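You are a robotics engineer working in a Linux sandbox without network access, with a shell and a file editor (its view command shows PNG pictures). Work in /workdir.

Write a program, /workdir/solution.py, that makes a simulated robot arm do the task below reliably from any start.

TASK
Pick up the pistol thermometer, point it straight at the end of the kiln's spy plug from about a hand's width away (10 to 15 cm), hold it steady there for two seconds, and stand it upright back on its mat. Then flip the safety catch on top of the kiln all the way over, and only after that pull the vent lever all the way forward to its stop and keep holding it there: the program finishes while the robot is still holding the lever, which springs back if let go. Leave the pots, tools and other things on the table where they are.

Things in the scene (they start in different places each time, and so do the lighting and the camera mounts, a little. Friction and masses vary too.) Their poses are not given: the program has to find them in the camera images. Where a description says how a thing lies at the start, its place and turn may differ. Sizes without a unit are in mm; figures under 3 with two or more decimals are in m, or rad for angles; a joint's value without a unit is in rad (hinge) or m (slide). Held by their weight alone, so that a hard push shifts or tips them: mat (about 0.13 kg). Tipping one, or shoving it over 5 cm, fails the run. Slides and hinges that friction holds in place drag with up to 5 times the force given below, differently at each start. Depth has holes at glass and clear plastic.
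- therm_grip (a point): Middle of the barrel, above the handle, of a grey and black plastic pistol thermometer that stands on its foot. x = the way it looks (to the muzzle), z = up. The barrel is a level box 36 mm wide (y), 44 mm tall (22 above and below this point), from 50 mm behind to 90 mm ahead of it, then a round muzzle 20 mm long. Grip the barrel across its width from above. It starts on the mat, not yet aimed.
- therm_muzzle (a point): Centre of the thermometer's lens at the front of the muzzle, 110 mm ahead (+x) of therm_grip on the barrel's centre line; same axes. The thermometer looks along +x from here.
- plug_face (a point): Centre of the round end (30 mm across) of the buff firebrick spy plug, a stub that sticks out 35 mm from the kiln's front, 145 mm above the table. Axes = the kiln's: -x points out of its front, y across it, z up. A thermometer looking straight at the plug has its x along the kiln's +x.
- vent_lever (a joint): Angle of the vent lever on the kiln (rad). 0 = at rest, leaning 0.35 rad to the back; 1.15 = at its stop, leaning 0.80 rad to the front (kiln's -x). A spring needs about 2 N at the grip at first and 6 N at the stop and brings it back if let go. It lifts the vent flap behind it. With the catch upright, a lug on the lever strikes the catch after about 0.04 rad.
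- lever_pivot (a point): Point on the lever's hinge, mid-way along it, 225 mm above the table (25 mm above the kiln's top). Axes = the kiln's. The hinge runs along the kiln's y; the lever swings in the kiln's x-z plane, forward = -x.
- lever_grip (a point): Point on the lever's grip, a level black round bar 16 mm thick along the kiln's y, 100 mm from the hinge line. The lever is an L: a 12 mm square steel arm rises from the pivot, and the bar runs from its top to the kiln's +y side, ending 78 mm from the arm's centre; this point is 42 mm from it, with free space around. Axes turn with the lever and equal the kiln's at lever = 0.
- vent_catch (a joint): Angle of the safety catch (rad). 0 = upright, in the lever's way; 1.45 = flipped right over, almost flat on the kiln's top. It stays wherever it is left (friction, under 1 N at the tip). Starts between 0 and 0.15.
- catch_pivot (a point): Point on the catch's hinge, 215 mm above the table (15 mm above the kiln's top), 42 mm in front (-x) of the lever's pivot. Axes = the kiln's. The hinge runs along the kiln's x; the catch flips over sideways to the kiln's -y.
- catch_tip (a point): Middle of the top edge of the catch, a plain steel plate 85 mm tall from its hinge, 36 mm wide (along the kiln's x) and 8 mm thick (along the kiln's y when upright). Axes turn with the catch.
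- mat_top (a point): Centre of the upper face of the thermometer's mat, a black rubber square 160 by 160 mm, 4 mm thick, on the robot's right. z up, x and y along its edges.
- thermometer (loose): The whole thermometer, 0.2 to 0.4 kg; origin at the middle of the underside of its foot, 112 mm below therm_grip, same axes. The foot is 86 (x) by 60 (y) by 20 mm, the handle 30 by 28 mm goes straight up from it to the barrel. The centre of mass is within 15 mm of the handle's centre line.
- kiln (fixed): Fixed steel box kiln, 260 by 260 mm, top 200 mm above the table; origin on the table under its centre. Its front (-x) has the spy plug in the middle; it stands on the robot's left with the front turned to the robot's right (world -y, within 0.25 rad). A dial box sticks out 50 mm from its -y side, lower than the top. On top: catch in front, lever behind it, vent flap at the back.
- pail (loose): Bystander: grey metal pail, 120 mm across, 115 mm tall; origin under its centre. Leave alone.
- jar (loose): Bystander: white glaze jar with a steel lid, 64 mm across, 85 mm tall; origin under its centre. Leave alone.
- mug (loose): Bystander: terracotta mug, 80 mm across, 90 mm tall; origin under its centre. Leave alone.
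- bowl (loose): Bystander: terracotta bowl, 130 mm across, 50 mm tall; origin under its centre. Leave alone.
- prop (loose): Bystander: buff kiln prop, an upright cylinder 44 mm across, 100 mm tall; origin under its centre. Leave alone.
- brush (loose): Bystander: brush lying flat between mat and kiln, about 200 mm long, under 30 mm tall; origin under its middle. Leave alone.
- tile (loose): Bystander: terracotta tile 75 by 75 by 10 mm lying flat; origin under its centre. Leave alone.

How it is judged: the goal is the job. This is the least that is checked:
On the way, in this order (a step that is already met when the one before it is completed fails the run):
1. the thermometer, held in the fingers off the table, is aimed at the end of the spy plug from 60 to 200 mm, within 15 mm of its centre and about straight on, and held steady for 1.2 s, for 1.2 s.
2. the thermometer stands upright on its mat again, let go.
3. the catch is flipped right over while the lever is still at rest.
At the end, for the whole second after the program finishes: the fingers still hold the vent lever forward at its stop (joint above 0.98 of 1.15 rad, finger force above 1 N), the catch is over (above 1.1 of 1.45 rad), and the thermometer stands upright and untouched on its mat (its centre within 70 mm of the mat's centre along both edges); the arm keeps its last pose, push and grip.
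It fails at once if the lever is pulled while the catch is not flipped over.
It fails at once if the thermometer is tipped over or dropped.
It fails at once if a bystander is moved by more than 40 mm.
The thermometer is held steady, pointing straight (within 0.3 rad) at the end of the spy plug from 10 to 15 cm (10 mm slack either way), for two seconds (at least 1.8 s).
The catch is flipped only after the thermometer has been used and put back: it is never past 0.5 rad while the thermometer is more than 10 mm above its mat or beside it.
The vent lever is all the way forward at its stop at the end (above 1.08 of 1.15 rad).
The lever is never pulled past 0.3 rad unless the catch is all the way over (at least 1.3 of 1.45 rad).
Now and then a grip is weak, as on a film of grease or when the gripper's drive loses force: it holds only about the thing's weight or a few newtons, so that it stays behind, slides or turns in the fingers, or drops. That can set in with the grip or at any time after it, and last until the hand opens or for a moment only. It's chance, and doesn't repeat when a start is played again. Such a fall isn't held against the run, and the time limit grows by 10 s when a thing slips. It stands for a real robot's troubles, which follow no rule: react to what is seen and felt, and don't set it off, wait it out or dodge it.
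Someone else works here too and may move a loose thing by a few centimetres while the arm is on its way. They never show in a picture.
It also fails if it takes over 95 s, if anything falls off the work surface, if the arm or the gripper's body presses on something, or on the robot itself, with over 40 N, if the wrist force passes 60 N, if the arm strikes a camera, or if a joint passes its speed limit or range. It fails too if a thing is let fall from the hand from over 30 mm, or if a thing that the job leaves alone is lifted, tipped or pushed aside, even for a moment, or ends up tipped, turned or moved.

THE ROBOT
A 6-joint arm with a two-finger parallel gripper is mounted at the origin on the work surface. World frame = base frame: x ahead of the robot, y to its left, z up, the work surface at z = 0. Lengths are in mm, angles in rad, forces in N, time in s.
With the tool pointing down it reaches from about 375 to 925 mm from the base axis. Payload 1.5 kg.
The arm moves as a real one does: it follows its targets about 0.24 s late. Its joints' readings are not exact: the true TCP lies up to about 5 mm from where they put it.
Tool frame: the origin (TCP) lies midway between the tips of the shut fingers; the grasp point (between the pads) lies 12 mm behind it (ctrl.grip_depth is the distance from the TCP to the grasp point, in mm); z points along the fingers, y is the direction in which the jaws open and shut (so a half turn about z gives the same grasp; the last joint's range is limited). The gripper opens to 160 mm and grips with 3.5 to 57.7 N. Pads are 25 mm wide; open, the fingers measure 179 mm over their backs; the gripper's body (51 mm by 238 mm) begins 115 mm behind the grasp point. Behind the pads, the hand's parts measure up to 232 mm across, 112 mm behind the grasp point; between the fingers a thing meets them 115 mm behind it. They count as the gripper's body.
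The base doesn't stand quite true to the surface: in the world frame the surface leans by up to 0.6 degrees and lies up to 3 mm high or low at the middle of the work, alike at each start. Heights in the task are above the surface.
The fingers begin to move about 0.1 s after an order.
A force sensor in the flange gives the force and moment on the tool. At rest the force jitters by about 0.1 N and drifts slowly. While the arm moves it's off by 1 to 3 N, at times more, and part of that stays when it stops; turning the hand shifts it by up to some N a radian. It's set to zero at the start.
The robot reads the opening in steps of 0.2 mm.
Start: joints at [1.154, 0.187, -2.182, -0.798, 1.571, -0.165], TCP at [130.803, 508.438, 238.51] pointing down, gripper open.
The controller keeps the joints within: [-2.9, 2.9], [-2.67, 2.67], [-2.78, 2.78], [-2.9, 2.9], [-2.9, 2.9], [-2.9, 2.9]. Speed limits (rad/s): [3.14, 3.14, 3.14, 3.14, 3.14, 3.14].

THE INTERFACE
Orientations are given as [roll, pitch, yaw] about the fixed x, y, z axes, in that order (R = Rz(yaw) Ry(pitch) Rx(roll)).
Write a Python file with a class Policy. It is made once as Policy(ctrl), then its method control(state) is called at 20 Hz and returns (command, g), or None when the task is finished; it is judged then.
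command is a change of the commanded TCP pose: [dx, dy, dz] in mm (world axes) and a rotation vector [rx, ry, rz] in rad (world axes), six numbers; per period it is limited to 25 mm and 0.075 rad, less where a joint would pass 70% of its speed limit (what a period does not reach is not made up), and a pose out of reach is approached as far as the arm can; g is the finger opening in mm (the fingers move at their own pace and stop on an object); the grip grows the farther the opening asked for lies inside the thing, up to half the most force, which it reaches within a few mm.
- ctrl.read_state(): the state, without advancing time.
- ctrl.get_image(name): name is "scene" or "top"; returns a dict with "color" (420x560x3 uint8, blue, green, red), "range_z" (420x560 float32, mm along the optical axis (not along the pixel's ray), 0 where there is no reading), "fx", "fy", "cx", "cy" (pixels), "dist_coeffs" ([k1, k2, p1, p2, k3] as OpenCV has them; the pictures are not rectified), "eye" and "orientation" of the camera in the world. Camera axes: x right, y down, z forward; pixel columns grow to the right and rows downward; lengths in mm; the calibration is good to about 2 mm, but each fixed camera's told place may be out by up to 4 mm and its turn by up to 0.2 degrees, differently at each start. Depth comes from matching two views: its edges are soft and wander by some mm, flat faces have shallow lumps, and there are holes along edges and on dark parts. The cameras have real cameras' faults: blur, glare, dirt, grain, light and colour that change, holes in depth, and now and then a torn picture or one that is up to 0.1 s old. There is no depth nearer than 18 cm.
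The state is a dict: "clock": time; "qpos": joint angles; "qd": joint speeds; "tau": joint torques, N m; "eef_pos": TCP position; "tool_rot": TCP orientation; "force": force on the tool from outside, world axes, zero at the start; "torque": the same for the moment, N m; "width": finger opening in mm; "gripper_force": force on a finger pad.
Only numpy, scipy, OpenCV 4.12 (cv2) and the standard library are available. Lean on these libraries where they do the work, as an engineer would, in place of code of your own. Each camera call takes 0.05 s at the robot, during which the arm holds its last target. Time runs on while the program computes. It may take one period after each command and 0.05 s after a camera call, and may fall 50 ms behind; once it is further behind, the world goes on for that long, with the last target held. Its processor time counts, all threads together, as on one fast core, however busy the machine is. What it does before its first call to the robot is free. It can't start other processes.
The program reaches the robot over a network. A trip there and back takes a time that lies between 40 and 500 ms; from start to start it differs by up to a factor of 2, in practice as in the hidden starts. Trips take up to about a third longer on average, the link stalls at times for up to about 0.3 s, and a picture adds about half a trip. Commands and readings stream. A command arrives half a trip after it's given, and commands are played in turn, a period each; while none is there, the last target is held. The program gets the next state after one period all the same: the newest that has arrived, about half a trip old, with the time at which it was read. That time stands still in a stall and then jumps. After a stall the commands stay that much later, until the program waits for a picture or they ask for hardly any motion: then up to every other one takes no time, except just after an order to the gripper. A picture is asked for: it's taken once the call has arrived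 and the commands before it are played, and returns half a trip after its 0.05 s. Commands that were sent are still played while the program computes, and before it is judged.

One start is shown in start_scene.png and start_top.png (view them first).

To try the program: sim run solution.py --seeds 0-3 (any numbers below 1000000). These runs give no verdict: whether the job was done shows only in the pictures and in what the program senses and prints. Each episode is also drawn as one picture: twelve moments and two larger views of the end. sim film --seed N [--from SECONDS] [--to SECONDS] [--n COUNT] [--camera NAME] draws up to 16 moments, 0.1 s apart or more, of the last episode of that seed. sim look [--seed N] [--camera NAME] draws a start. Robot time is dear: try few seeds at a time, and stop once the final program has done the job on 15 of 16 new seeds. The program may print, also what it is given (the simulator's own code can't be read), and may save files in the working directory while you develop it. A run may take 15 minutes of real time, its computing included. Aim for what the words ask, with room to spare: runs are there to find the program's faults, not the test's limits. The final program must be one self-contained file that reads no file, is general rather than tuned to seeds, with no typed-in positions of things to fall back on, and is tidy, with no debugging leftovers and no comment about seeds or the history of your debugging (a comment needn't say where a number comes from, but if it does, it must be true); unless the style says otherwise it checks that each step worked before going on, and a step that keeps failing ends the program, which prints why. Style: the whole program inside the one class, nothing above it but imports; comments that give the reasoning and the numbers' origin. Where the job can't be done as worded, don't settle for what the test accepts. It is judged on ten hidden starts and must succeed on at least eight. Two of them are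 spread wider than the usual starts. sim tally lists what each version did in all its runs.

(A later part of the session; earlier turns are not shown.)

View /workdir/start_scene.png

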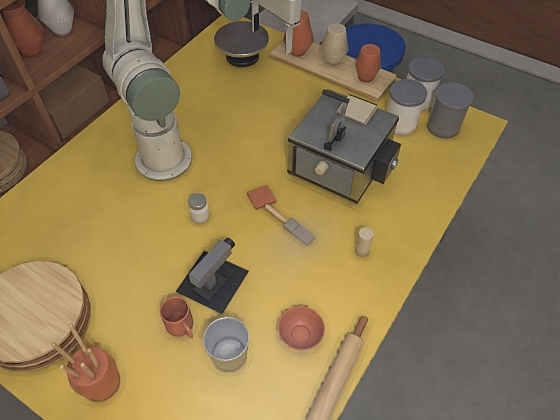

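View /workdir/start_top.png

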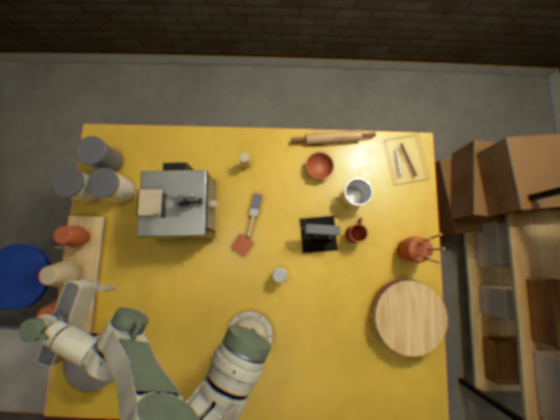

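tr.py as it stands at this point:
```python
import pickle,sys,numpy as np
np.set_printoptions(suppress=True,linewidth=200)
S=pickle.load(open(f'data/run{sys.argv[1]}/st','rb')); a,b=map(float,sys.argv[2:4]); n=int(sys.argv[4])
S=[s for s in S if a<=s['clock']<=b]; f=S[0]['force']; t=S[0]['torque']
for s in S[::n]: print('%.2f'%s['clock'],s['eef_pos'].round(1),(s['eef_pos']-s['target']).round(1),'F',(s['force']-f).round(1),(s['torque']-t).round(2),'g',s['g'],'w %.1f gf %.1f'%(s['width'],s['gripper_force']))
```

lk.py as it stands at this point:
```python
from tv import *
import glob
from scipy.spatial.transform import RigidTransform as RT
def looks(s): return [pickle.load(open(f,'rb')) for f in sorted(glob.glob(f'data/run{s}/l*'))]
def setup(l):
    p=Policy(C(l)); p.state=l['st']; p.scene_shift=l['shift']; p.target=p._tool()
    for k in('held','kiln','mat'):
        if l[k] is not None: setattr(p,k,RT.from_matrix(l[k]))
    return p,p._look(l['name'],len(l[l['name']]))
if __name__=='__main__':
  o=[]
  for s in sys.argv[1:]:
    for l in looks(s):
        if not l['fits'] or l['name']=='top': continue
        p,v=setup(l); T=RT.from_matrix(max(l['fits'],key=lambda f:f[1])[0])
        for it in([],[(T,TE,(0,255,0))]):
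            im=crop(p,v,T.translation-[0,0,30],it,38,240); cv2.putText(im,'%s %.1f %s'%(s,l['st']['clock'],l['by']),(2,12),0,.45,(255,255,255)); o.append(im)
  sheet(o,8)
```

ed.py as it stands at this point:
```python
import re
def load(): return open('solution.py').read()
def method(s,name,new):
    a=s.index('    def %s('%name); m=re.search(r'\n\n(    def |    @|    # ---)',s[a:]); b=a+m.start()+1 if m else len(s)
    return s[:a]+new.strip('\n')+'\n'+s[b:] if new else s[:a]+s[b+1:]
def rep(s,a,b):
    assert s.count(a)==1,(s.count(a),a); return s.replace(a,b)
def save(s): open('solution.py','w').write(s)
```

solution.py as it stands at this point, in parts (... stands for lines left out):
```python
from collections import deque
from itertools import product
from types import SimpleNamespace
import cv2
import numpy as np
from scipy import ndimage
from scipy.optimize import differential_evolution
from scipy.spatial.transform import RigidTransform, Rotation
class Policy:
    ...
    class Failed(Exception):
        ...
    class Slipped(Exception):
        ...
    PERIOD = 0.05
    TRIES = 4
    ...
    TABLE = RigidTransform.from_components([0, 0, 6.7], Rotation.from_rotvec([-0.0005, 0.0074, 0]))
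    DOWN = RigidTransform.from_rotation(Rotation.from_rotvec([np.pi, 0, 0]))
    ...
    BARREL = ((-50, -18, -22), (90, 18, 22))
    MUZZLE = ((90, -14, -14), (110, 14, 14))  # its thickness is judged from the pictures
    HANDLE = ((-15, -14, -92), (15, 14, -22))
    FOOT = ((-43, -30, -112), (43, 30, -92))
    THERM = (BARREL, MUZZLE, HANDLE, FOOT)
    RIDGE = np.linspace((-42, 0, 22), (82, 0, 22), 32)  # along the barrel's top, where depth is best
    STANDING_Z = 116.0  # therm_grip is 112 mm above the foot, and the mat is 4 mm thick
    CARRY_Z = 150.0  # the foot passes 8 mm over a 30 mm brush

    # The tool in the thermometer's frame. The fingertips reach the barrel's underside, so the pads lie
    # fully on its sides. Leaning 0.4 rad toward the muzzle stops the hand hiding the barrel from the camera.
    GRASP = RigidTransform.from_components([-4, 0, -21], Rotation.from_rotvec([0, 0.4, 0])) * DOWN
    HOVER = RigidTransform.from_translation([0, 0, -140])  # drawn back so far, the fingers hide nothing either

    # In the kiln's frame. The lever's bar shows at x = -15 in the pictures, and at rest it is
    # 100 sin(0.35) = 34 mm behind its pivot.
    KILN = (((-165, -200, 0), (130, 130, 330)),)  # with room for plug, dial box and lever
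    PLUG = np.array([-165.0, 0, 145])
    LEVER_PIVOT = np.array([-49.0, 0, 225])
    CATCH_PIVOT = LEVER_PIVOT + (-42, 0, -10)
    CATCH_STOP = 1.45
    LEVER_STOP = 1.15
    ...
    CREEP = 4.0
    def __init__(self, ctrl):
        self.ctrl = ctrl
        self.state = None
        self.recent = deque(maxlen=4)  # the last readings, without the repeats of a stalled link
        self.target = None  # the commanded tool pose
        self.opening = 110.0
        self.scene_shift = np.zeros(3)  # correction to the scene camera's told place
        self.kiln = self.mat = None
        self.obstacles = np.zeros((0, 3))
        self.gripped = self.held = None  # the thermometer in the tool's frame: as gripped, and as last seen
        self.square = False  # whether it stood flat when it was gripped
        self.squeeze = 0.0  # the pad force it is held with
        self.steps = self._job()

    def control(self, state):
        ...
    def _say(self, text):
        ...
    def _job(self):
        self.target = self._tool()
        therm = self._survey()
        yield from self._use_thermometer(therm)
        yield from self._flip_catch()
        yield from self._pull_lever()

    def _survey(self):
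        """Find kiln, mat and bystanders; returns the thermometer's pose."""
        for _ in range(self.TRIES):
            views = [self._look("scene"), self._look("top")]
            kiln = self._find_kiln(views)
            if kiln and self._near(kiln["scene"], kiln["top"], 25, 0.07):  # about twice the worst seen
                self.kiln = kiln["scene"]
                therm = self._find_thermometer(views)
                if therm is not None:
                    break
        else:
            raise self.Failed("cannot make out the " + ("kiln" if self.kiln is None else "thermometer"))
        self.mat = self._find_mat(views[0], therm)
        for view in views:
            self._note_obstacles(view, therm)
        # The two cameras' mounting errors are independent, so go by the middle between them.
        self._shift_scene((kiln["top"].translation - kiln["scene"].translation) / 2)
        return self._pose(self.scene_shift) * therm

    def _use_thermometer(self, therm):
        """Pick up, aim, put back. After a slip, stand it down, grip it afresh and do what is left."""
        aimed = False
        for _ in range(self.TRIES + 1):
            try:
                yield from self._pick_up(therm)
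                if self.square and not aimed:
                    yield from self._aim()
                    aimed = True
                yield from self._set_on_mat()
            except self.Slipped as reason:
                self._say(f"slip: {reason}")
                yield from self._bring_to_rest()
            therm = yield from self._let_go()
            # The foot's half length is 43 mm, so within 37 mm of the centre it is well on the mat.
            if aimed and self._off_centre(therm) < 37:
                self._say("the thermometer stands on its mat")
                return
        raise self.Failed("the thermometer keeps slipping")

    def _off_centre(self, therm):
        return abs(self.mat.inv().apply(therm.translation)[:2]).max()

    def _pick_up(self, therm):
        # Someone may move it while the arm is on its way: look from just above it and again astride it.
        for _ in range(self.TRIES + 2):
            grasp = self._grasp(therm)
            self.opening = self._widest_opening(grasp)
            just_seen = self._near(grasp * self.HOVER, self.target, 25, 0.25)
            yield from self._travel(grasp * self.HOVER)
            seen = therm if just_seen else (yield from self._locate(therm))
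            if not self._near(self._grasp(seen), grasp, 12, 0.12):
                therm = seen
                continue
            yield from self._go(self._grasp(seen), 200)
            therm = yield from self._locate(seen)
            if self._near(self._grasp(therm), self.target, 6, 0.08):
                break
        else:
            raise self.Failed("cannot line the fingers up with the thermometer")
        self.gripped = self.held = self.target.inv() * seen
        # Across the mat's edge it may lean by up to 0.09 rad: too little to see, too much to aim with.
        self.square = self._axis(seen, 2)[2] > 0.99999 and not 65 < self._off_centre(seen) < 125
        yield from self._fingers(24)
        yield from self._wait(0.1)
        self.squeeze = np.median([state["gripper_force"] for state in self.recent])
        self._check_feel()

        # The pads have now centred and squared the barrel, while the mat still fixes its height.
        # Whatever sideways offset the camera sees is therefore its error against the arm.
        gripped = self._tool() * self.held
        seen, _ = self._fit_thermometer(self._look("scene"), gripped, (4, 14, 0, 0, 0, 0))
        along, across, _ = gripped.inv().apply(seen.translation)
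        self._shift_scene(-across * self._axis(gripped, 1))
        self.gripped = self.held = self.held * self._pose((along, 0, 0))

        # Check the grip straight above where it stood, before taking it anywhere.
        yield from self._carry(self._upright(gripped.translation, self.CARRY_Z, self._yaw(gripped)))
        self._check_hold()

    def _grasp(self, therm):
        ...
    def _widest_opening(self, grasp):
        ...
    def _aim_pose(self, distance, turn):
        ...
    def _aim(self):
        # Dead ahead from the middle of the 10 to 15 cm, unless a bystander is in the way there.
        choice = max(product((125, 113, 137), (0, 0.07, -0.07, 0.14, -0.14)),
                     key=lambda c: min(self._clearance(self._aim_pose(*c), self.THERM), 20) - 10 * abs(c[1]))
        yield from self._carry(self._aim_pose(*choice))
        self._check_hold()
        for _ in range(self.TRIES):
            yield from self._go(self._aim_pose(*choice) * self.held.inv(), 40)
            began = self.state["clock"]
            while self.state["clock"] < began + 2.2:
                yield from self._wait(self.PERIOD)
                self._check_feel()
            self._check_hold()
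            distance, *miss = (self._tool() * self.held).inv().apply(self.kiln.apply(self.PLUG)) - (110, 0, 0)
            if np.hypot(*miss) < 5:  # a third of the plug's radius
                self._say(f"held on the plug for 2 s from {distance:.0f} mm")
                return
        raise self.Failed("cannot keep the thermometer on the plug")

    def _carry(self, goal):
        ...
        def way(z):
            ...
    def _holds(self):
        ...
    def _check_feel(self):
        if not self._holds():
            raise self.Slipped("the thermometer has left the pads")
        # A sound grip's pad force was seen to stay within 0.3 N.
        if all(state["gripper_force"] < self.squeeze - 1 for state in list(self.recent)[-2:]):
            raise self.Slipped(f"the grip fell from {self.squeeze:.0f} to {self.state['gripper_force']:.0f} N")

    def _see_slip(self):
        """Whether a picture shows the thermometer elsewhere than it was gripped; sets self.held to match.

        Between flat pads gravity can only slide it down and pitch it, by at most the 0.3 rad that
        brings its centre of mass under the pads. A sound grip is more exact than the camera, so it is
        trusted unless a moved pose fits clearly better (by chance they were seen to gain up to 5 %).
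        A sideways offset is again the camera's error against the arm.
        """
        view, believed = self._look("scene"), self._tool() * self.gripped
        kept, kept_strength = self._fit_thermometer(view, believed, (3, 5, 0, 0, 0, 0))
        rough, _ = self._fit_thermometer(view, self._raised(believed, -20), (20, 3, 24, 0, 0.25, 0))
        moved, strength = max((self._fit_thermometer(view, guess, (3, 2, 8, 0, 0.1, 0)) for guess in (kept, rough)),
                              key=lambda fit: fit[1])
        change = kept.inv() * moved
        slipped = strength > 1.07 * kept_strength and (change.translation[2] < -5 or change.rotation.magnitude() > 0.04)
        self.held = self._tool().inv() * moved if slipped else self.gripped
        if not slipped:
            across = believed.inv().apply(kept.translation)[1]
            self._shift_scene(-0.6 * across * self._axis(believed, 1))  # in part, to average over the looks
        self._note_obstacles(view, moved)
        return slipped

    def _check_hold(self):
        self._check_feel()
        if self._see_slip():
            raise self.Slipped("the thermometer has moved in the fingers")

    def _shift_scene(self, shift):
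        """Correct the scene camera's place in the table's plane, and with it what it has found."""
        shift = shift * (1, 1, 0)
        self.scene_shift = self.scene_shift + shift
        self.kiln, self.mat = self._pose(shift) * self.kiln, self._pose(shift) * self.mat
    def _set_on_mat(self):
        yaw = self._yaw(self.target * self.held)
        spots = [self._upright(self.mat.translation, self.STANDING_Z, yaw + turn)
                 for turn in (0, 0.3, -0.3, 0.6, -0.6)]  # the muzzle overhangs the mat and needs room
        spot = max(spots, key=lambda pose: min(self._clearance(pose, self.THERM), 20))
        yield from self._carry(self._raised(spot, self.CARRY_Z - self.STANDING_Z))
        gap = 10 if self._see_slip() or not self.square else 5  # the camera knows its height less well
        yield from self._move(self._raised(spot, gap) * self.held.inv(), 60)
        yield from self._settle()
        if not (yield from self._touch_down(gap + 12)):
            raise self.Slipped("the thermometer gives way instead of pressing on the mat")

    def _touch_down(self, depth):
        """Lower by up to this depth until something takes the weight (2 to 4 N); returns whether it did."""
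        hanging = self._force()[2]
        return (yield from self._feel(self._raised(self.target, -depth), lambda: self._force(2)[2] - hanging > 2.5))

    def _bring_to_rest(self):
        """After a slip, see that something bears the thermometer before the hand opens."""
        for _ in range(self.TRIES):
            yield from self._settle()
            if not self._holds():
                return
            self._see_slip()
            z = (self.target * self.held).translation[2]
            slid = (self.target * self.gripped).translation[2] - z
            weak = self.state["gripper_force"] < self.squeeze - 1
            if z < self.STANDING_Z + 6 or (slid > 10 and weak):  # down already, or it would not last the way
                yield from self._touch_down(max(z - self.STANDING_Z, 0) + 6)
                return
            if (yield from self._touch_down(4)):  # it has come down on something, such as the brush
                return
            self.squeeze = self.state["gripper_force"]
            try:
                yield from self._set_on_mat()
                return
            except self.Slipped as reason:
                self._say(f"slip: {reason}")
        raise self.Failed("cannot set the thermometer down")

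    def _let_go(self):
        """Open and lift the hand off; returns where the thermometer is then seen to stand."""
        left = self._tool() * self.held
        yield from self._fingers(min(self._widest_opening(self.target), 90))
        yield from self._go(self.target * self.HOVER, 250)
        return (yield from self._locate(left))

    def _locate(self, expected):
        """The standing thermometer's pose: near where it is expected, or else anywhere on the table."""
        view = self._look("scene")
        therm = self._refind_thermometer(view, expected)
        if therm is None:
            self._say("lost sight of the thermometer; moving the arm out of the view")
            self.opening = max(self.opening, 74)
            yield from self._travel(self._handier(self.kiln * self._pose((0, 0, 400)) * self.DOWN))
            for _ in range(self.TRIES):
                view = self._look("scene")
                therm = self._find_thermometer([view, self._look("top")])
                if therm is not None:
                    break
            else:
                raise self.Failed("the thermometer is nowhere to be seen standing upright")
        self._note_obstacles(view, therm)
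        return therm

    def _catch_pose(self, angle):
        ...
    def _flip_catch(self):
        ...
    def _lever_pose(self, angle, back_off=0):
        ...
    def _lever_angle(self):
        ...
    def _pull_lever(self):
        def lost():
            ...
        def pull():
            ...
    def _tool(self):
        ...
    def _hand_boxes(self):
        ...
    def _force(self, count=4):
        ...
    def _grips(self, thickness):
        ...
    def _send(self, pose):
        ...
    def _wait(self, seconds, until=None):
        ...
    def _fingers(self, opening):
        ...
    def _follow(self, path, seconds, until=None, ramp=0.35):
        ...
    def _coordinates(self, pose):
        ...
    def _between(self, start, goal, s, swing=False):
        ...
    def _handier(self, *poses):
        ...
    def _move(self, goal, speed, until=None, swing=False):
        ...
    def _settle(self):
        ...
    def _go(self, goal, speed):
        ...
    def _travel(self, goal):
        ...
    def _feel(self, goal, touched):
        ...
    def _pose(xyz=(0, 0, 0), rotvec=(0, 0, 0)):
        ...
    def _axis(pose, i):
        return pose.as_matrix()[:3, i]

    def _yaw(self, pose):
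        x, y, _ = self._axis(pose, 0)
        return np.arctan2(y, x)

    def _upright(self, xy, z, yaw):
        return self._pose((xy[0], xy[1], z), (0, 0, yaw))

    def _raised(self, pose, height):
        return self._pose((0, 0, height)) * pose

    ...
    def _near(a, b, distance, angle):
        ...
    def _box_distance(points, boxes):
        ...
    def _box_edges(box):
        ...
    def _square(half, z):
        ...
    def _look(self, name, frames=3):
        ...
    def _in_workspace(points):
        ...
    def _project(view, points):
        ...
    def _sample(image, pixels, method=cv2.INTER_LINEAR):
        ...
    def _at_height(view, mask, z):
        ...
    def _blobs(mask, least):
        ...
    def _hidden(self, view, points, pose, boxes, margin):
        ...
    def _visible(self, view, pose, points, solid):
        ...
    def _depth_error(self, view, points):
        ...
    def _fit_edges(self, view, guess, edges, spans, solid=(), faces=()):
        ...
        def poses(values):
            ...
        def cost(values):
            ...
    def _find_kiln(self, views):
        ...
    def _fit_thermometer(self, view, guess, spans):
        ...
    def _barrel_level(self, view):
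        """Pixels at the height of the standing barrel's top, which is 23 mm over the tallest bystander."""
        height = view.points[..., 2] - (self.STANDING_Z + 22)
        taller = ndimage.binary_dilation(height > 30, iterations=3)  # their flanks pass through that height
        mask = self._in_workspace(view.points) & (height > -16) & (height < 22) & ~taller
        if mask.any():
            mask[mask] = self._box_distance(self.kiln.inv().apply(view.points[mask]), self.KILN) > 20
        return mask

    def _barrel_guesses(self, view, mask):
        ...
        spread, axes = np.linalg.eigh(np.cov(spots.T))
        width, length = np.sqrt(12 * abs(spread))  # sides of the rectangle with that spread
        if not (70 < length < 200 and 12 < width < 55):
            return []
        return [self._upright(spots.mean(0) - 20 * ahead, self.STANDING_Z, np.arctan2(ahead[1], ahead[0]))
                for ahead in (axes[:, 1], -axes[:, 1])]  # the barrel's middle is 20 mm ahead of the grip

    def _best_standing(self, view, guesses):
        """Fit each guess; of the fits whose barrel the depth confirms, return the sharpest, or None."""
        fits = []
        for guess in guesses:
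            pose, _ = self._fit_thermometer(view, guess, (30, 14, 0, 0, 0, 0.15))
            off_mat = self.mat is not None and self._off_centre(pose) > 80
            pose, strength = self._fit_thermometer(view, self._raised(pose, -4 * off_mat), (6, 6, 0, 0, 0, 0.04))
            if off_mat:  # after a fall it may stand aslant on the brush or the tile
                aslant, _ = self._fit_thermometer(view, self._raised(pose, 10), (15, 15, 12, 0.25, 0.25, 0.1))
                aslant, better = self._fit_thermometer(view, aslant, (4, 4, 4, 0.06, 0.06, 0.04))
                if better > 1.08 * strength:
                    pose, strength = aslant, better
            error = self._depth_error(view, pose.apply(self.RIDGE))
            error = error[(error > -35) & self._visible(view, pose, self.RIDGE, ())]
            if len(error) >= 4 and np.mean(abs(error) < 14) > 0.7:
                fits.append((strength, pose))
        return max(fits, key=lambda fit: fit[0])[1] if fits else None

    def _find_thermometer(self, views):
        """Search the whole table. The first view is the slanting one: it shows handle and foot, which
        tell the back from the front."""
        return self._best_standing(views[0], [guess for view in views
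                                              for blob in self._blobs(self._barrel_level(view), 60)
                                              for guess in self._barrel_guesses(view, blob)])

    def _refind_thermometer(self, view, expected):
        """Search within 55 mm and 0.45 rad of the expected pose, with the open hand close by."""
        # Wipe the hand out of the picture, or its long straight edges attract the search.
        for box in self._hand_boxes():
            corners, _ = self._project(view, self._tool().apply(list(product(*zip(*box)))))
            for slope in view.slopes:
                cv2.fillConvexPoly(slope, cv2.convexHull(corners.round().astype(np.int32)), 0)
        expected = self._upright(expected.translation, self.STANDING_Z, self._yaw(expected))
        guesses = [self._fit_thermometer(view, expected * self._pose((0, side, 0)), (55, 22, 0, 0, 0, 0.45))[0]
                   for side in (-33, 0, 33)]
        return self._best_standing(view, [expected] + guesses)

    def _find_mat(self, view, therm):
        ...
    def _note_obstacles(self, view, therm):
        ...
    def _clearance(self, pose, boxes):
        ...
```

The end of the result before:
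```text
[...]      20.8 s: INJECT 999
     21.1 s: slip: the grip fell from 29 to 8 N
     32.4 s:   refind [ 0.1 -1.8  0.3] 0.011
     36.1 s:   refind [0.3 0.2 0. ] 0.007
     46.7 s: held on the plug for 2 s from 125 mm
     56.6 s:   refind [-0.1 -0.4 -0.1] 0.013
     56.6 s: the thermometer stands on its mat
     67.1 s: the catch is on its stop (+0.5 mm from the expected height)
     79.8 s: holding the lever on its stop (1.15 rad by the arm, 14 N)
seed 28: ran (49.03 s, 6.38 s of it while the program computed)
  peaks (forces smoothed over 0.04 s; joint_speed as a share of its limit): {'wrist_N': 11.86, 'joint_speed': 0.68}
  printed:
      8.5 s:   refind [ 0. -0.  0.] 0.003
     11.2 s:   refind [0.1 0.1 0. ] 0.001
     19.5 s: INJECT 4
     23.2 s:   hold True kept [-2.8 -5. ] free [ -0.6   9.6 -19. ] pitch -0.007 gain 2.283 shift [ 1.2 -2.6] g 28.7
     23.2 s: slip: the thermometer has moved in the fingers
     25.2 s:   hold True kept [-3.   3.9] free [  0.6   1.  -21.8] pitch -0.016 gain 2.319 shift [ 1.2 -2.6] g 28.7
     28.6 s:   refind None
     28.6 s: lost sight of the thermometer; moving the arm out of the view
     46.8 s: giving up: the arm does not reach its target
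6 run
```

```bash
cd /workdir; python3 tr.py 28 18.5 27 6; python3 tr.py 28 30 47 30; python3 lk.py 28 5
```

View /workdir/a.png

```text
18.53 [491.4 -42.8 132.2] [ 0.1 -2.4  0.1] F [0. 0. 0.] [0. 0. 0.] g 24 w 35.9 gf 28.7
19.48 [491.3 -40.4 132.1] [-1.5  0.4  0.1] F [ 0.  -0.7 -0.3] [-0.04 -0.03  0.02] g 24 w 35.9 gf 28.7
19.77 [493.3 -41.  133.3] [-0.9  0.1  1.5] F [ 0.  -1.7  3.9] [-0.5   0.11 -0.01] g 24 w 36.1 gf 0.1
20.07 [495.2 -41.4 133.3] [ 1.  -0.3  1.5] F [-1.8  0.   9.4] [-0.9   0.77 -0.19] g 24 w 35.9 gf 28.7
20.38 [495.4 -41.5 133.3] [ 1.2 -0.4  1.5] F [-2.3 -0.5  9.6] [-0.96  0.79 -0.2 ] g 24 w 35.9 gf 28.7
20.68 [495.4 -41.5 133.3] [ 1.2 -0.4  1.5] F [-2.2 -0.7 10.1] [-0.96  0.81 -0.21] g 24 w 35.9 gf 28.7
20.98 [495.4 -41.5 133.3] [ 1.2 -0.4  1.5] F [-2.3 -0.6 10. ] [-0.95  0.82 -0.21] g 24 w 35.9 gf 28.7
21.27 [495.4 -41.5 133.3] [ 1.2 -0.4  1.5] F [-2.3 -0.4  9.9] [-0.95  0.81 -0.2 ] g 24 w 35.9 gf 28.7
21.57 [495.4 -41.5 133.3] [ 1.2 -0.4  1.5] F [-2.5 -0.4  9.9] [-0.96  0.8  -0.21] g 24 w 35.9 gf 28.7
21.88 [495.4 -41.5 133.3] [ 1.2 -0.4  1.5] F [-2.4 -0.6  9.9] [-0.95  0.81 -0.2 ] g 24 w 35.9 gf 28.7
22.18 [495.4 -41.5 133.3] [ 1.2 -0.4  1.5] F [-2.6 -0.2  9.8] [-0.96  0.81 -0.2 ] g 24 w 35.9 gf 28.7
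22.48 [495.4 -41.5 133.3] [ 1.2 -0.4  1.5] F [-2.6 -0.6  9.9] [-0.94  0.8  -0.21] g 24 w 35.9 gf 28.7
22.77 [495.4 -41.5 133.3] [ 1.2 -0.4  1.5] F [-2.6 -0.3  9.6] [-0.95  0.81 -0.21] g 24 w 35.9 gf 28.7
23.07 [495.4 -41.5 133.3] [ 1.2 -0.4  1.5] F [-2.6 -0.6  9.6] [-0.95  0.81 -0.21] g 24 w 35.9 gf 28.7
24.03 [495.4 -41.5 133.3] [ 1.2 -0.4  1.5] F [-2.4 -0.4  9.9] [-0.95  0.81 -0.21] g 24 w 35.9 gf 28.7
24.33 [495.4 -41.5 133.3] [ 1.2 -0.4  1.5] F [-2.4 -0.5 10.2] [-0.95  0.8  -0.19] g 24 w 35.9 gf 28.7
24.63 [495.4 -41.5 133.3] [ 1.2 -0.4  1.5] F [-2.4 -0.5  9.6] [-0.96  0.81 -0.21] g 24 w 35.9 gf 28.7
24.93 [495.4 -41.5 133.3] [ 1.2 -0.4  1.5] F [-2.3 -0.5 10.1] [-0.96  0.81 -0.2 ] g 24 w 35.9 gf 28.7
25.93 [495.4 -41.5 133.3] [ 1.2 -0.4  1.9] F [-2.1 -0.5  9.9] [-0.96  0.81 -0.2 ] g 24 w 35.9 gf 28.7
26.23 [495.5 -41.7 133.3] [ 1.3 -0.6 -0. ] F [-3.8 -0.6 13.6] [-1.14  1.22 -0.32] g 24 w 35.9 gf 28.7
26.52 [494.  -40.2 131.3] [-0.2  0.9 -2. ] F [-1.3 -0.5  2.6] [-0.29  0.12 -0.03] g 90 w 45.5 gf 0.0
26.82 [494.4 -41.  133.2] [ 0.2  0.1 -0.2] F [-0.2 -0.4  4. ] [-0.43  0.04  0.02] g 90 w 89.2 gf 0.0
31.23 [508.6  14.5 261. ] [-0.1  0.  -7.6] F [0. 0. 0.] [0. 0. 0.] g 90 w 89.9 gf 0.0
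32.73 [534.   58.1 401.7] [-19.6 -41.4  -0.8] F [-1.1 -1.2  0.3] [-0.03  0.21 -0.  ] g 90 w 89.9 gf 0.0
34.23 [589.8 252.9 400.9] [ -3.2 -53.5  -1.3] F [ 0.4 -2.5  1.1] [-0.51  0.23  0.02] g 90 w 89.9 gf 0.0
37.42 [598.9 363.8 403.2] [-45.  -87.6   1.4] F [-0.8 -3.9  0.8] [-0.53  0.18  0.04] g 110 w 109.7 gf 0.0
38.92 [674.5 621.9 306.4] [-35.8 -55.4  58.9] F [ 1.5 -2.5  0.3] [-0.63  0.08  0.03] g 110 w 109.9 gf 0.0
40.42 [671.6 620.8 224.4] [-38.7 -56.5 -16.9] F [ 1.  -2.3  0.4] [-0.64  0.09  0.03] g 110 w 109.9 gf 0.0
41.92 [696.7 659.  235.3] [-13.6 -18.3  -6.1] F [ 0.9 -3.   0.7] [-0.61  0.06  0.03] g 110 w 109.9 gf 0.0
43.42 [694.  662.3 236.3] [-16.2 -15.   -5. ] F [ 1.1 -3.2  0.3] [-0.63  0.06  0.04] g 110 w 109.9 gf 0.0
44.92 [693.4 663.1 236.6] [-6.  -5.1 -1.7] F [ 1.4 -2.3 -0.1] [-0.66  0.07  0.03] g 110 w 109.9 gf 0.0
46.42 [693.4 663.1 236.6] [-16.8 -14.2  -4.8] F [ 1.1 -2.4  0.2] [-0.64  0.06  0.03] g 110 w 109.9 gf 0.0
```

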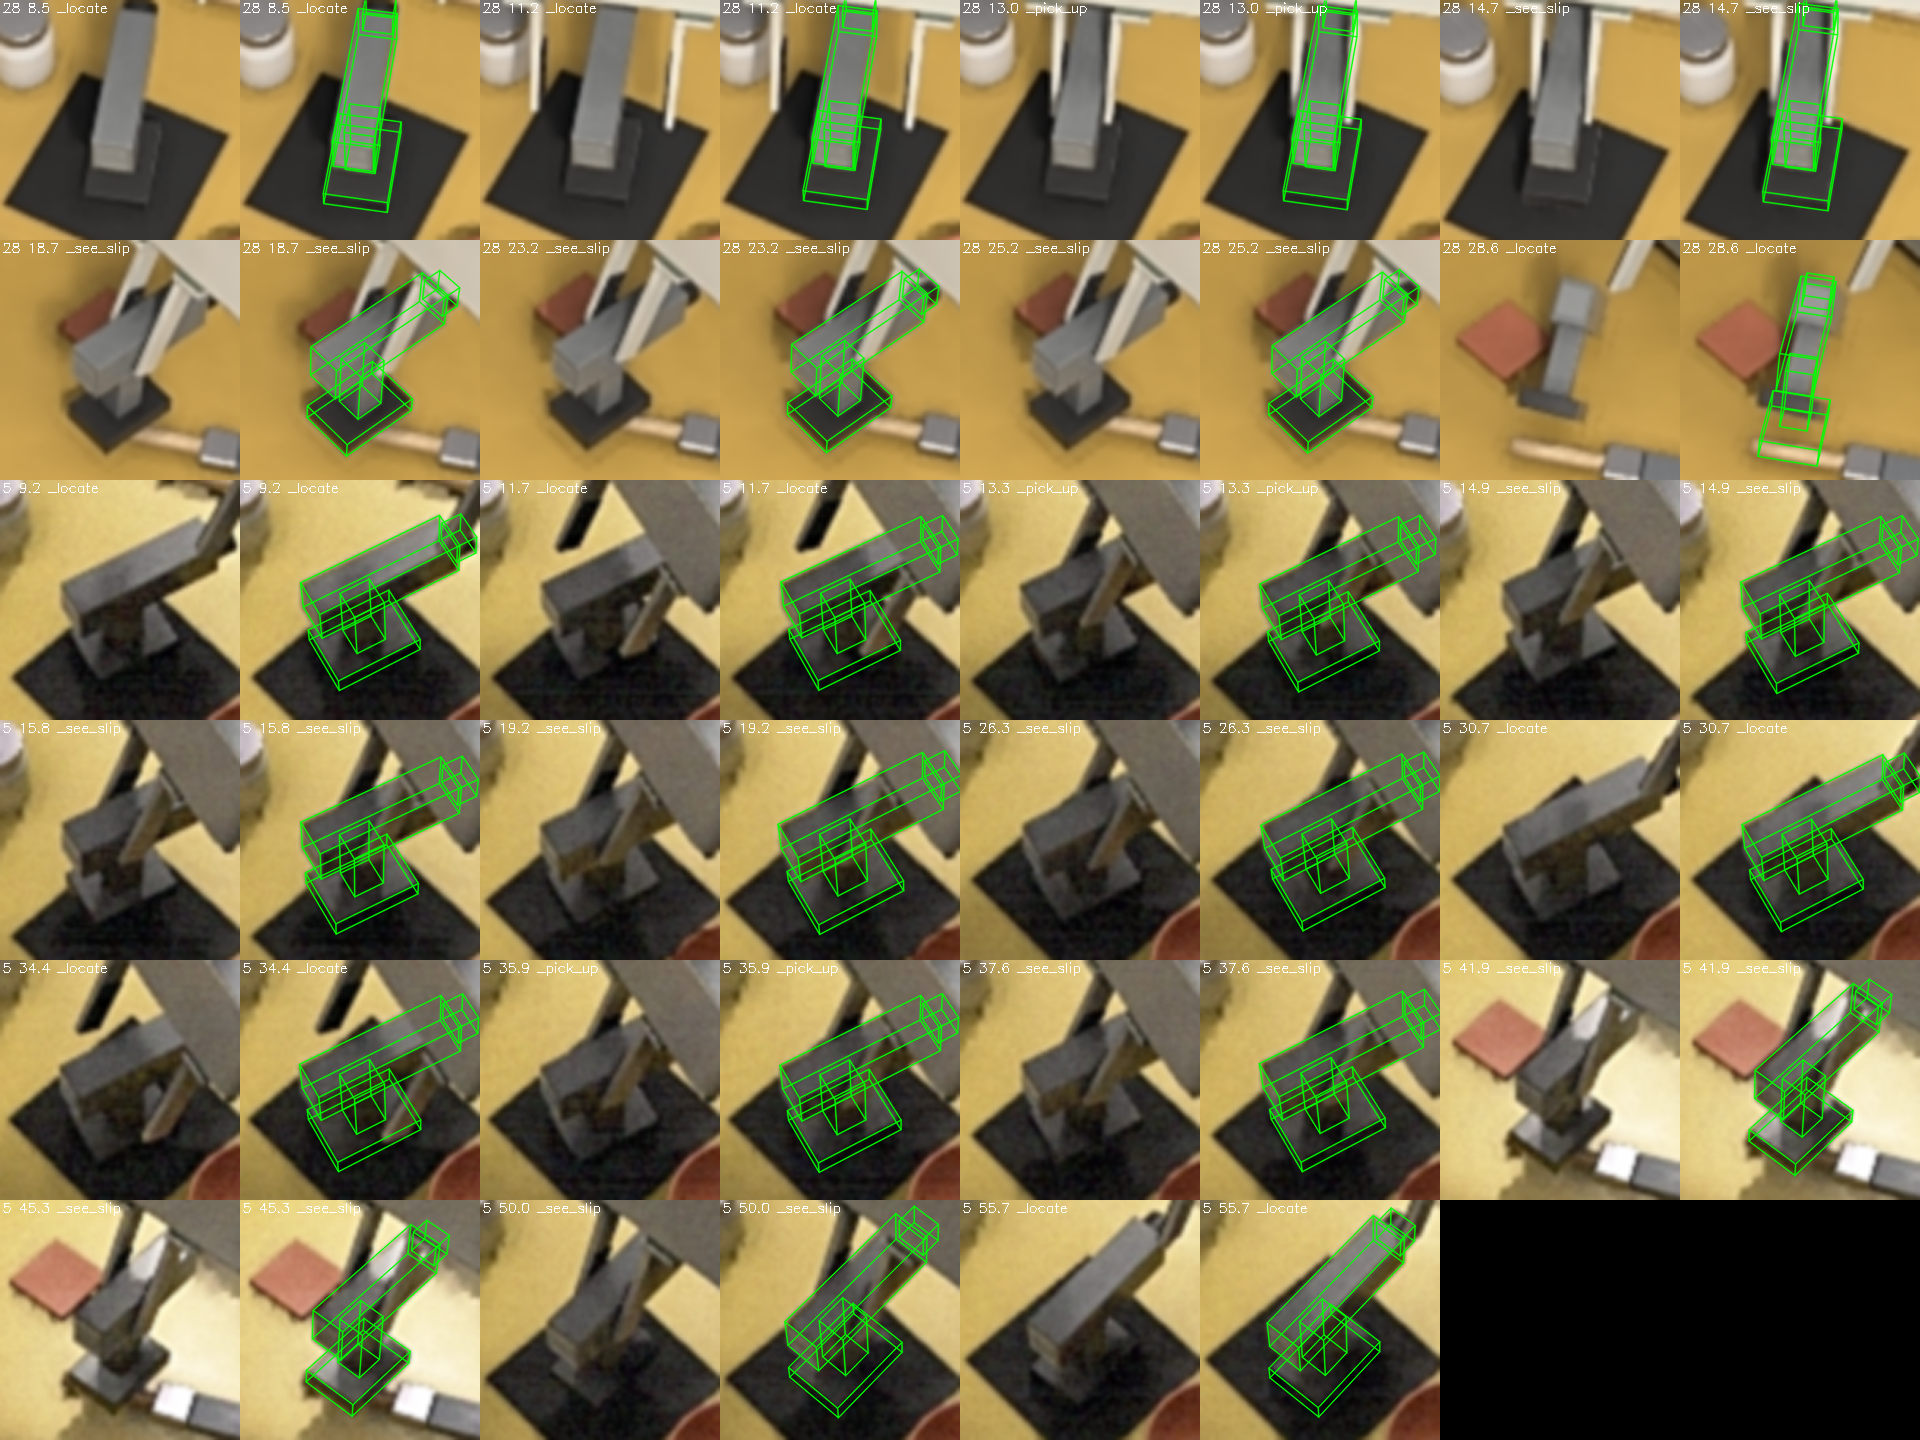

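```bash
cd /workdir; python3 - <<'E'
import pickle,numpy as np
for i in range(8):
    S=pickle.load(open(f'data/run{i}/st','rb')); k=[j for j,s in enumerate(S) if s['g']==24]; e=S[k[0]]['force'][2]
    k=[j for j in k if S[j]['eef_pos'][2]>125]
    print(i,np.round([min(S[j]['gripper_force'] for j in k),max(S[j]['gripper_force'] for j in k)],1),np.percentile([S[j]['force'][2]-e for j in k],[0,50,100]).round(1))
from ed import *
s=load()
s=method(s,'_use_thermometer','''
    def _use_thermometer(self, therm):
        """Pick up, aim, put back. After a slip, bring it to rest, grip it afresh and do what is left."""
        aimed = False
        yield from self._line_up(therm)
        for _ in range(self.TRIES + 1):
            stands = True
            try:
                yield from self._grip()
                yield from self._lift()
                if self.exact and not aimed:
                    yield from self._aim()
                    aimed = True
                yield from self._set_on_mat()
            except self.Slipped as reason:
                self._say(f"slip: {reason}")
                stands = yield from self._bring_to_rest()
            if not stands:
                yield from self._loosen()
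                continue
            therm = yield from self._let_go(draw_back=aimed or not self._holds())
            # The foot's half length is 43 mm, so within 37 mm of the centre it is well on the mat.
            if aimed and self._off_centre(therm) < 37:
                self._say("the thermometer stands on its mat")
                return
            yield from self._line_up(therm)
        raise self.Failed("the thermometer keeps slipping")
''')
s=method(s,'_pick_up','''
    def _line_up(self, therm):
        """Bring the open fingers astride the barrel. Someone may move it while the arm is on its way,
        so look from just above it, and again once the fingers are down."""
        for _ in range(2 * self.TRIES):
            grasp = self._grasp(therm)
            step = self.target.inv() * grasp
            if (abs(step.translation) < (35, 10, 160)).all() and step.rotation.magnitude() < 0.15:
                yield from self._go(grasp, 200)  # the barrel passes between the fingers
            else:
                self.opening = self._widest_opening(grasp)
                yield from self._travel(grasp * self.HOVER)
            seen = yield from self._locate(therm)
            if self._near(self._grasp(seen), self.target, 6, 0.08):
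                self.gripped = self.held = grasp.inv() * therm
                # Across the mat's edge it may lean by up to 0.09 rad: too little to see, too much to aim with.
                self.exact = self._tilt(therm) < 0.01 and not 65 < self._off_centre(therm) < 125
                return
            therm = seen
        raise self.Failed("cannot line the fingers up with the thermometer")

    def _grip(self):
        self.unloaded = self._force()[2]
        yield from self._fingers(24)
        yield from self._wait(0.1)
        self.squeeze = np.median([state["gripper_force"] for state in self.recent])
        self._check_pads()
        if self.exact:
            # The pads have now centred and squared the barrel, while the ground still fixes its height.
            # Whatever sideways offset the camera sees is therefore its error against the arm.
            believed = self._tool() * self.gripped
            seen, _ = self._fit_thermometer(self._look("scene"), believed, (4, 14, 0, 0, 0, 0))
            along, across, _ = believed.inv().apply(seen.translation)
            self._shift_scene(-across * self._axis(believed, 1))
            self.gripped = self.held = self.gripped * self._pose((along, 0, 0))

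    def _lift(self):
        """Check the grip straight above where it stood, before taking it anywhere."""
        now = self.target * self.held
        goal = self._upright(now.translation, self.CARRY_Z, self._yaw(now))
        yield from self._move(goal * self.held.inv(), 80, until=self._check_pads)
        yield from self._settle()
        self._check_hold()
''')
s=method(s,'_check_feel','''
    def _check_pads(self):
        if not self._holds():
            raise self.Slipped("the thermometer has left the pads")
        if self.state["gripper_force"] < self.squeeze - 1:  # a sound grip was seen to stay within 0.3 N
            raise self.Slipped(f"the grip fell from {self.squeeze:.0f} to {self.state['gripper_force']:.0f} N")

    def _check_feel(self):
        self._check_pads()
        if self._force()[2] > self.unloaded + 1:
            raise self.Slipped("the thermometer's weight has gone from the hand")
''')
s=method(s,'_see_slip','''
    def _see_slip(self):
        """Whether a picture shows the thermometer elsewhere than it was gripped; sets self.held to match.

        Between flat pads it can only slide and pitch. A sound grip is more exact than the camera, so
        it is trusted unless a moved pose fits clearly better (by chance one was seen to gain up to 5 %).
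        """
        view, believed = self._look("scene"), self._tool() * self.gripped
        kept, kept_strength = self._fit_thermometer(view, believed, (3, 5, 0, 0, 0, 0))
        nearby = self._fit_thermometer(view, believed, (4, 5, 10, 0, 0.14, 0))
        change = kept.inv() * nearby[0]
        moved = nearby[1] > 1.07 * kept_strength and (change.translation[2] < -5 or self._tilt(change) > 0.04)
        self.held = self.gripped
        if moved or not self._depth_confirms(view, kept):
            rough, _ = self._fit_thermometer(view, self._raised(believed, -20), (20, 2, 24, 0, 0.25, 0))
            pose, strength = max(nearby, self._fit_thermometer(view, rough, (3, 1, 5, 0, 0.08, 0)), key=lambda fit: fit[1])
            held = self._tool().inv() * pose
            # Some 0.3 rad of pitch brings its centre of mass under the pads, so much more is a misreading.
            lean = np.arccos(-self._axis(held, 2)[2])
            if strength > 1.07 * kept_strength and lean < self.LEAN + 0.35:
                self.held = held
                return True
        if self.exact:  # a sideways offset is again the camera's error; take part of it, to average over the looks
            self._shift_scene(-0.6 * believed.inv().apply(kept.translation)[1] * self._axis(believed, 1))
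        self._note_obstacles(view, kept)
        return False
''')
s=method(s,'_bring_to_rest','''
    def _bring_to_rest(self):
        """After a slip, see that something bears the thermometer; returns whether the hand may open wide."""
        def on_the_ground():
            pose = self.target * self.held
            return pose.translation[2] < self.STANDING_Z + 6 and self._tilt(pose) < 0.1

        for first in (True, False):
            yield from self._settle()
            if not self._holds():
                return True
            slid = self._see_slip()
            self.exact = self.exact and not slid
            weak = self.state["gripper_force"] < self.squeeze - 1
            if not first or on_the_ground() or (slid and weak):
                break
            try:  # the fingers may still bear it, and the mat is the best place to grip it afresh
                self.gripped, self.squeeze = self.held, self.state["gripper_force"]
                if slid:
                    yield from self._lift()
                yield from self._set_on_mat()
                return True
            except self.Slipped as reason:
                self._say(f"slip: {reason}")
        yield from self._touch_down(max((self.target * self.held).translation[2] - self.STANDING_Z, 0) + 4)
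        if self._off_centre(self.target * self.held) < 65:
            return True
        self._see_slip()
        return on_the_ground()

    def _loosen(self):
        """It rests aslant on the brush or the tile and could topple: get ready for a fresh grip with
        only 5 mm of play a side, and follow it down."""
        therm = self.target * self.held
        slid = (self.target.translation - self._grasp(therm).translation)[2]
        yield from self._fingers(46)
        yield from self._go(self._raised(self.target, -slid), 100)
        self.gripped = self.held = self.target.inv() * therm
        self.exact = False
''')
s=method(s,'_let_go','''
    def _let_go(self, draw_back):
        """Open the hand; returns where the thermometer is then seen to stand."""
        left = self._tool() * self.held
        yield from self._fingers(min(self._widest_opening(self.target), 90))
        if draw_back:
            yield from self._go(self.target * self.HOVER, 250)
        return (yield from self._locate(left))
''')
s=s.replace("self.square = False  # whether it stood flat when it was gripped","self.exact = False  # whether it was gripped standing flat, which fixes its pitch well enough to aim\n        self.unloaded = 0.0  # the upward wrist force without it").replace("not self.square","not self.exact")
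s=rep(s,"    GRASP = RigidTransform.from_components([-4, 0, -21], Rotation.from_rotvec([0, 0.4, 0]))","    LEAN = 0.4\n    GRASP = RigidTransform.from_components([-4, 0, -21], Rotation.from_rotvec([0, LEAN, 0]))")
s=rep(s,"Leaning 0.4 rad toward","Leaning toward")
s=rep(s,"    def _upright(",'''    def _tilt(self, pose):
        return np.arccos(min(self._axis(pose, 2)[2], 1))

    def _upright(''')
s=method(s,'_best_standing','''
    def _depth_confirms(self, view, therm):
        error = self._depth_error(view, therm.apply(self.RIDGE))
        error = error[(error > -35) & self._visible(view, therm, self.RIDGE, ())]
        return len(error) >= 4 and np.mean(abs(error) < 12) > 0.7

    def _best_standing(self, view, guesses):
        """Fit each guess; of the fits whose barrel the depth confirms, return the sharpest, or None."""
        fits = []
        for guess in guesses:
            pose, _ = self._fit_thermometer(view, guess, (30, 14, 0, 0, 0, 0.15))
            off_mat = self.mat is not None and self._off_centre(pose) > 80
            pose, strength = self._fit_thermometer(view, self._raised(pose, -4 * off_mat), (6, 6, 0, 0, 0, 0.04))
            if off_mat:  # after a fall it may stand aslant on the brush or the tile
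                aslant, _ = self._fit_thermometer(view, self._raised(pose, 10), (15, 15, 12, 0.25, 0.25, 0.1))
                aslant, better = self._fit_thermometer(view, aslant, (4, 4, 4, 0.06, 0.06, 0.04))
                if better > 1.08 * strength:
                    pose, strength = aslant, better
            if self._depth_confirms(view, pose):
                fits.append((pose, strength))
        return max(fits, key=lambda fit: fit[1])[0] if fits else None
''')
s=method(s,'_find_thermometer','''
    def _find_thermometer(self, views, centre, radius):
        """Search views that are clear of the arm, within a radius of a pose. The first view is the slanting
        one: it shows handle and foot, which tell the back from the front."""
        guesses = [guess for view in views for blob in self._blobs(self._barrel_level(view), 60)
                   for guess in self._barrel_guesses(view, blob)]
        return self._best_standing(views[0], [guess for guess in guesses if self._near(guess, centre, radius, np.inf)])
''')
s=rep(s,"therm = self._find_thermometer(views)","therm = self._find_thermometer(views, self._pose(), 925)  # the arm's reach")
s=rep(s,'self._find_thermometer([view, self._look("top")])','self._find_thermometer([view, self._look("top")], expected, 250)')
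s=rep(s,"near where it is expected, or else anywhere on the table.","from where the hand is if it can be, or else with the arm out of the way.").replace("The standing thermometer's pose: from","Find the standing thermometer: from")
s=rep(s,"mask[mask] = self._box_distance(self.kiln.inv().apply(view.points[mask]), self.KILN) > 20","mask[mask] = self.kiln.inv().apply(view.points[mask])[:, 0] < self.PLUG[0] - 20  # before the kiln")
s=rep(s,'''        guesses = [self._fit_thermometer(view, expected *''','''        unmoved = self._best_standing(view, [expected])
        if unmoved is not None and self._near(unmoved, expected, 6, 0.05):
            return unmoved
        guesses = [self._fit_thermometer(view, expected *''')
s=rep(s,'''guesses = [self._fit_thermometer(view, expected * self._pose((0, side, 0)), (55, 22, 0, 0, 0, 0.45))[0]
                   for side in (-33, 0, 33)]
        return self._best_standing(view, [expected] + guesses)''','''fits = [self._fit_thermometer(view, expected * self._pose((0, side, 0)), (55, 22, 0, 0, 0, 0.45))
                for side in (-33, 0, 33)]
        return self._best_standing(view, [expected, max(fits, key=lambda fit: fit[1])[0]])''')
save(s)
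r=open('part_rec.py').read().replace("max(F[2:]","max(F[1::2]"); open('part_rec.py','w').write(r)
r=open('off.py').read().replace("max(F[2:]","max(F[1::2]").replace("(15,0))","(15,0),(25,0),(35,0),(0,.25),(0,-.25))"); open('off.py','w').write(r)
E
OMP_NUM_THREADS=1 OPENBLAS_NUM_THREADS=1 python3 off.py 0 1 2 3 4 5 6 7 20 21 22 23 24 25 26 27 28 > off.log; awk '$1!="H" || $5>1.035 || $4=="True"' off.log; python3 -c "
import numpy as np
a=[eval(l[l.rindex('['):]) for l in open('off.log') if l[0]=='H']; print(np.mean([x for x in a if x],0).round(2),len(a))"
```

```text
0 [28.6 28.6] [-3.9 -2.7 -2. ]
1 [28.7 28.7] [-4.6 -3.8 -3. ]
2 [28.5 28.5] [-4.5 -3.4 -2.7]
3 [ 0.  28.9] [-4.4 -3.3  2. ]
4 [28.7 28.7] [-4.8 -4.  -3. ]
5 [ 0.  28.8] [-5.4 -4.   4. ]
6 [28.7 28.7] [-4.8 -4.1 -3.3]
7 [28.7 28.7] [-4.5 -3.9 -2.9]
H 3 21.6 True 1.693 [ -6.   4. -20.] -0.13 []
H 3 39.2 False 1.064 [-1.  1. -1.] -0.08 [1, 0, 1, 0, 1, 1, 1, 1, 1, 1]
H 5 14.9 True 1.082 [  3.   7. -12.] 0.02 []
H 5 15.8 True 1.092 [  3.   6. -12.] 0.02 []
H 5 26.3 False 1.097 [-1. -0.  5.] -0.02 [1, 0, 1, 1, 0, 0, 1, 1, 1, 0]
H 20 24.5 True 2.877 [  6.  -6. -36.] -0.01 []
H 21 17.4 True 2.952 [ -2.   3. -43.] -0.01 []
H 22 26.4 False 1.043 [ 0.  5. -4.] -0.07 [1, 0, 1, 0, 1, 1, 1, 1, 1, 1]
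H 23 25.0 True 1.952 [ -1.  -0. -38.] -0.00 []
H 23 25.9 True 2.406 [  3.  -0. -36.] -0.00 []
H 24 12.8 False 1.044 [ 0.  1. -1.] -0.04 [1, 0, 1, 1, 0, 1, 1, 1, 1, 0]
H 24 24.3 True 2.347 [ -2.  -5. -26.] -0.04 []
H 25 20.9 True 2.412 [ -3.  -1. -41.] -0.02 []
H 25 45.2 True 1.153 [-4.  1.  0.] -0.22 []
H 27 21.3 True 2.908 [ -2.   0. -41.] -0.02 []
H 28 18.7 False 1.040 [-1. -0.  4.] 0.01 [1, 1, 1, 1, 0, 1, 1, 1, 1, 1]
H 28 23.2 True 2.277 [ -2.   8. -16.] -0.01 []
H 28 25.2 True 2.272 [ -1.  -1. -19.] -0.02 []
L 0 10.7 z98 [(2, 0.06), (2, 0.06), (2, 0.06), (2, 0.06)]
L 2 10.9 z98 [(0, 0.01), (29, 0.01), (30, 0.03), (30, 0.05)]
L 2 32.5 z172 [(0, 0.01), (40, 0.04), (0, 0.0), (0, 0.0)]
L 5 34.4 z97 [(0, 0.0), (0, 0.0), (43, 0.31), (0, 0.0)]
L 20 28.4 z202 [(5, 0.0), (5, 0.0), (5, 0.0), (7, 0.01)]
L 20 30.5 z169 [(5, 0.01), (11, 0.01), (5, 0.0), (11, 0.01)]
L 20 32.6 z90 [(5, 0.0), (5, 0.01), (5, 0.0), (5, 0.01)]
L 21 21.5 z203 [(5, 0.0), (5, 0.0), (5, 0.0), (5, 0.0)]
L 21 23.6 z169 [(5, 0.0), (4, 0.0), (5, 0.0), (5, 0.0)]
L 21 25.8 z94 [(5, 0.0), (5, 0.0), (5, 0.01), (5, 0.0)]
L 21 46.8 z172 [(10, 0.06), (10, 0.06), (10, 0.06), (10, 0.06)]
L 23 11.0 z98 [(0, 0.01), (17, 0.01), (2, 0.07), (17, 0.01)]
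L 23 17.0 z173 [(1, 0.01), (17, 0.16), (1, 0.01), (17, 0.07)]
L 23 18.6 z173 [(0, 0.0), (2, 0.02), (16, 0.04), (17, 0.05)]
L 23 20.6 z98 [(1, 0.02), (16, 0.05), (16, 0.05), (16, 0.05)]
L 23 33.1 z173 [(0, 0.0), (16, 0.06), (0, 0.01), (17, 0.07)]
L 23 35.3 z98 [(1, 0.02), (1, 0.01), (16, 0.05), (15, 0.06)]
L 25 24.4 z258 [(6, 0.01), (6, 0.01), (7, 0.01), (7, 0.01)]
L 25 27.8 z223 [(7, 0.01), (7, 0.01), (0, 0.0), (7, 0.01)]
L 27 24.6 z205 [(5, 0.0), (2, 0.01), (5, 0.0), (5, 0.0)]
L 27 26.6 z169 [(5, 0.0), (5, 0.01), (5, 0.01), (5, 0.01)]
L 27 28.6 z90 [(5, 0.0), (5, 0.01), (2, 0.01), (2, 0.01)]
L 28 28.6 z260 [None, None, None, None]
61 ok
[0.85 0.32 1.   0.83 0.39 0.99 1.   1.   0.98 0.9 ] 97
```

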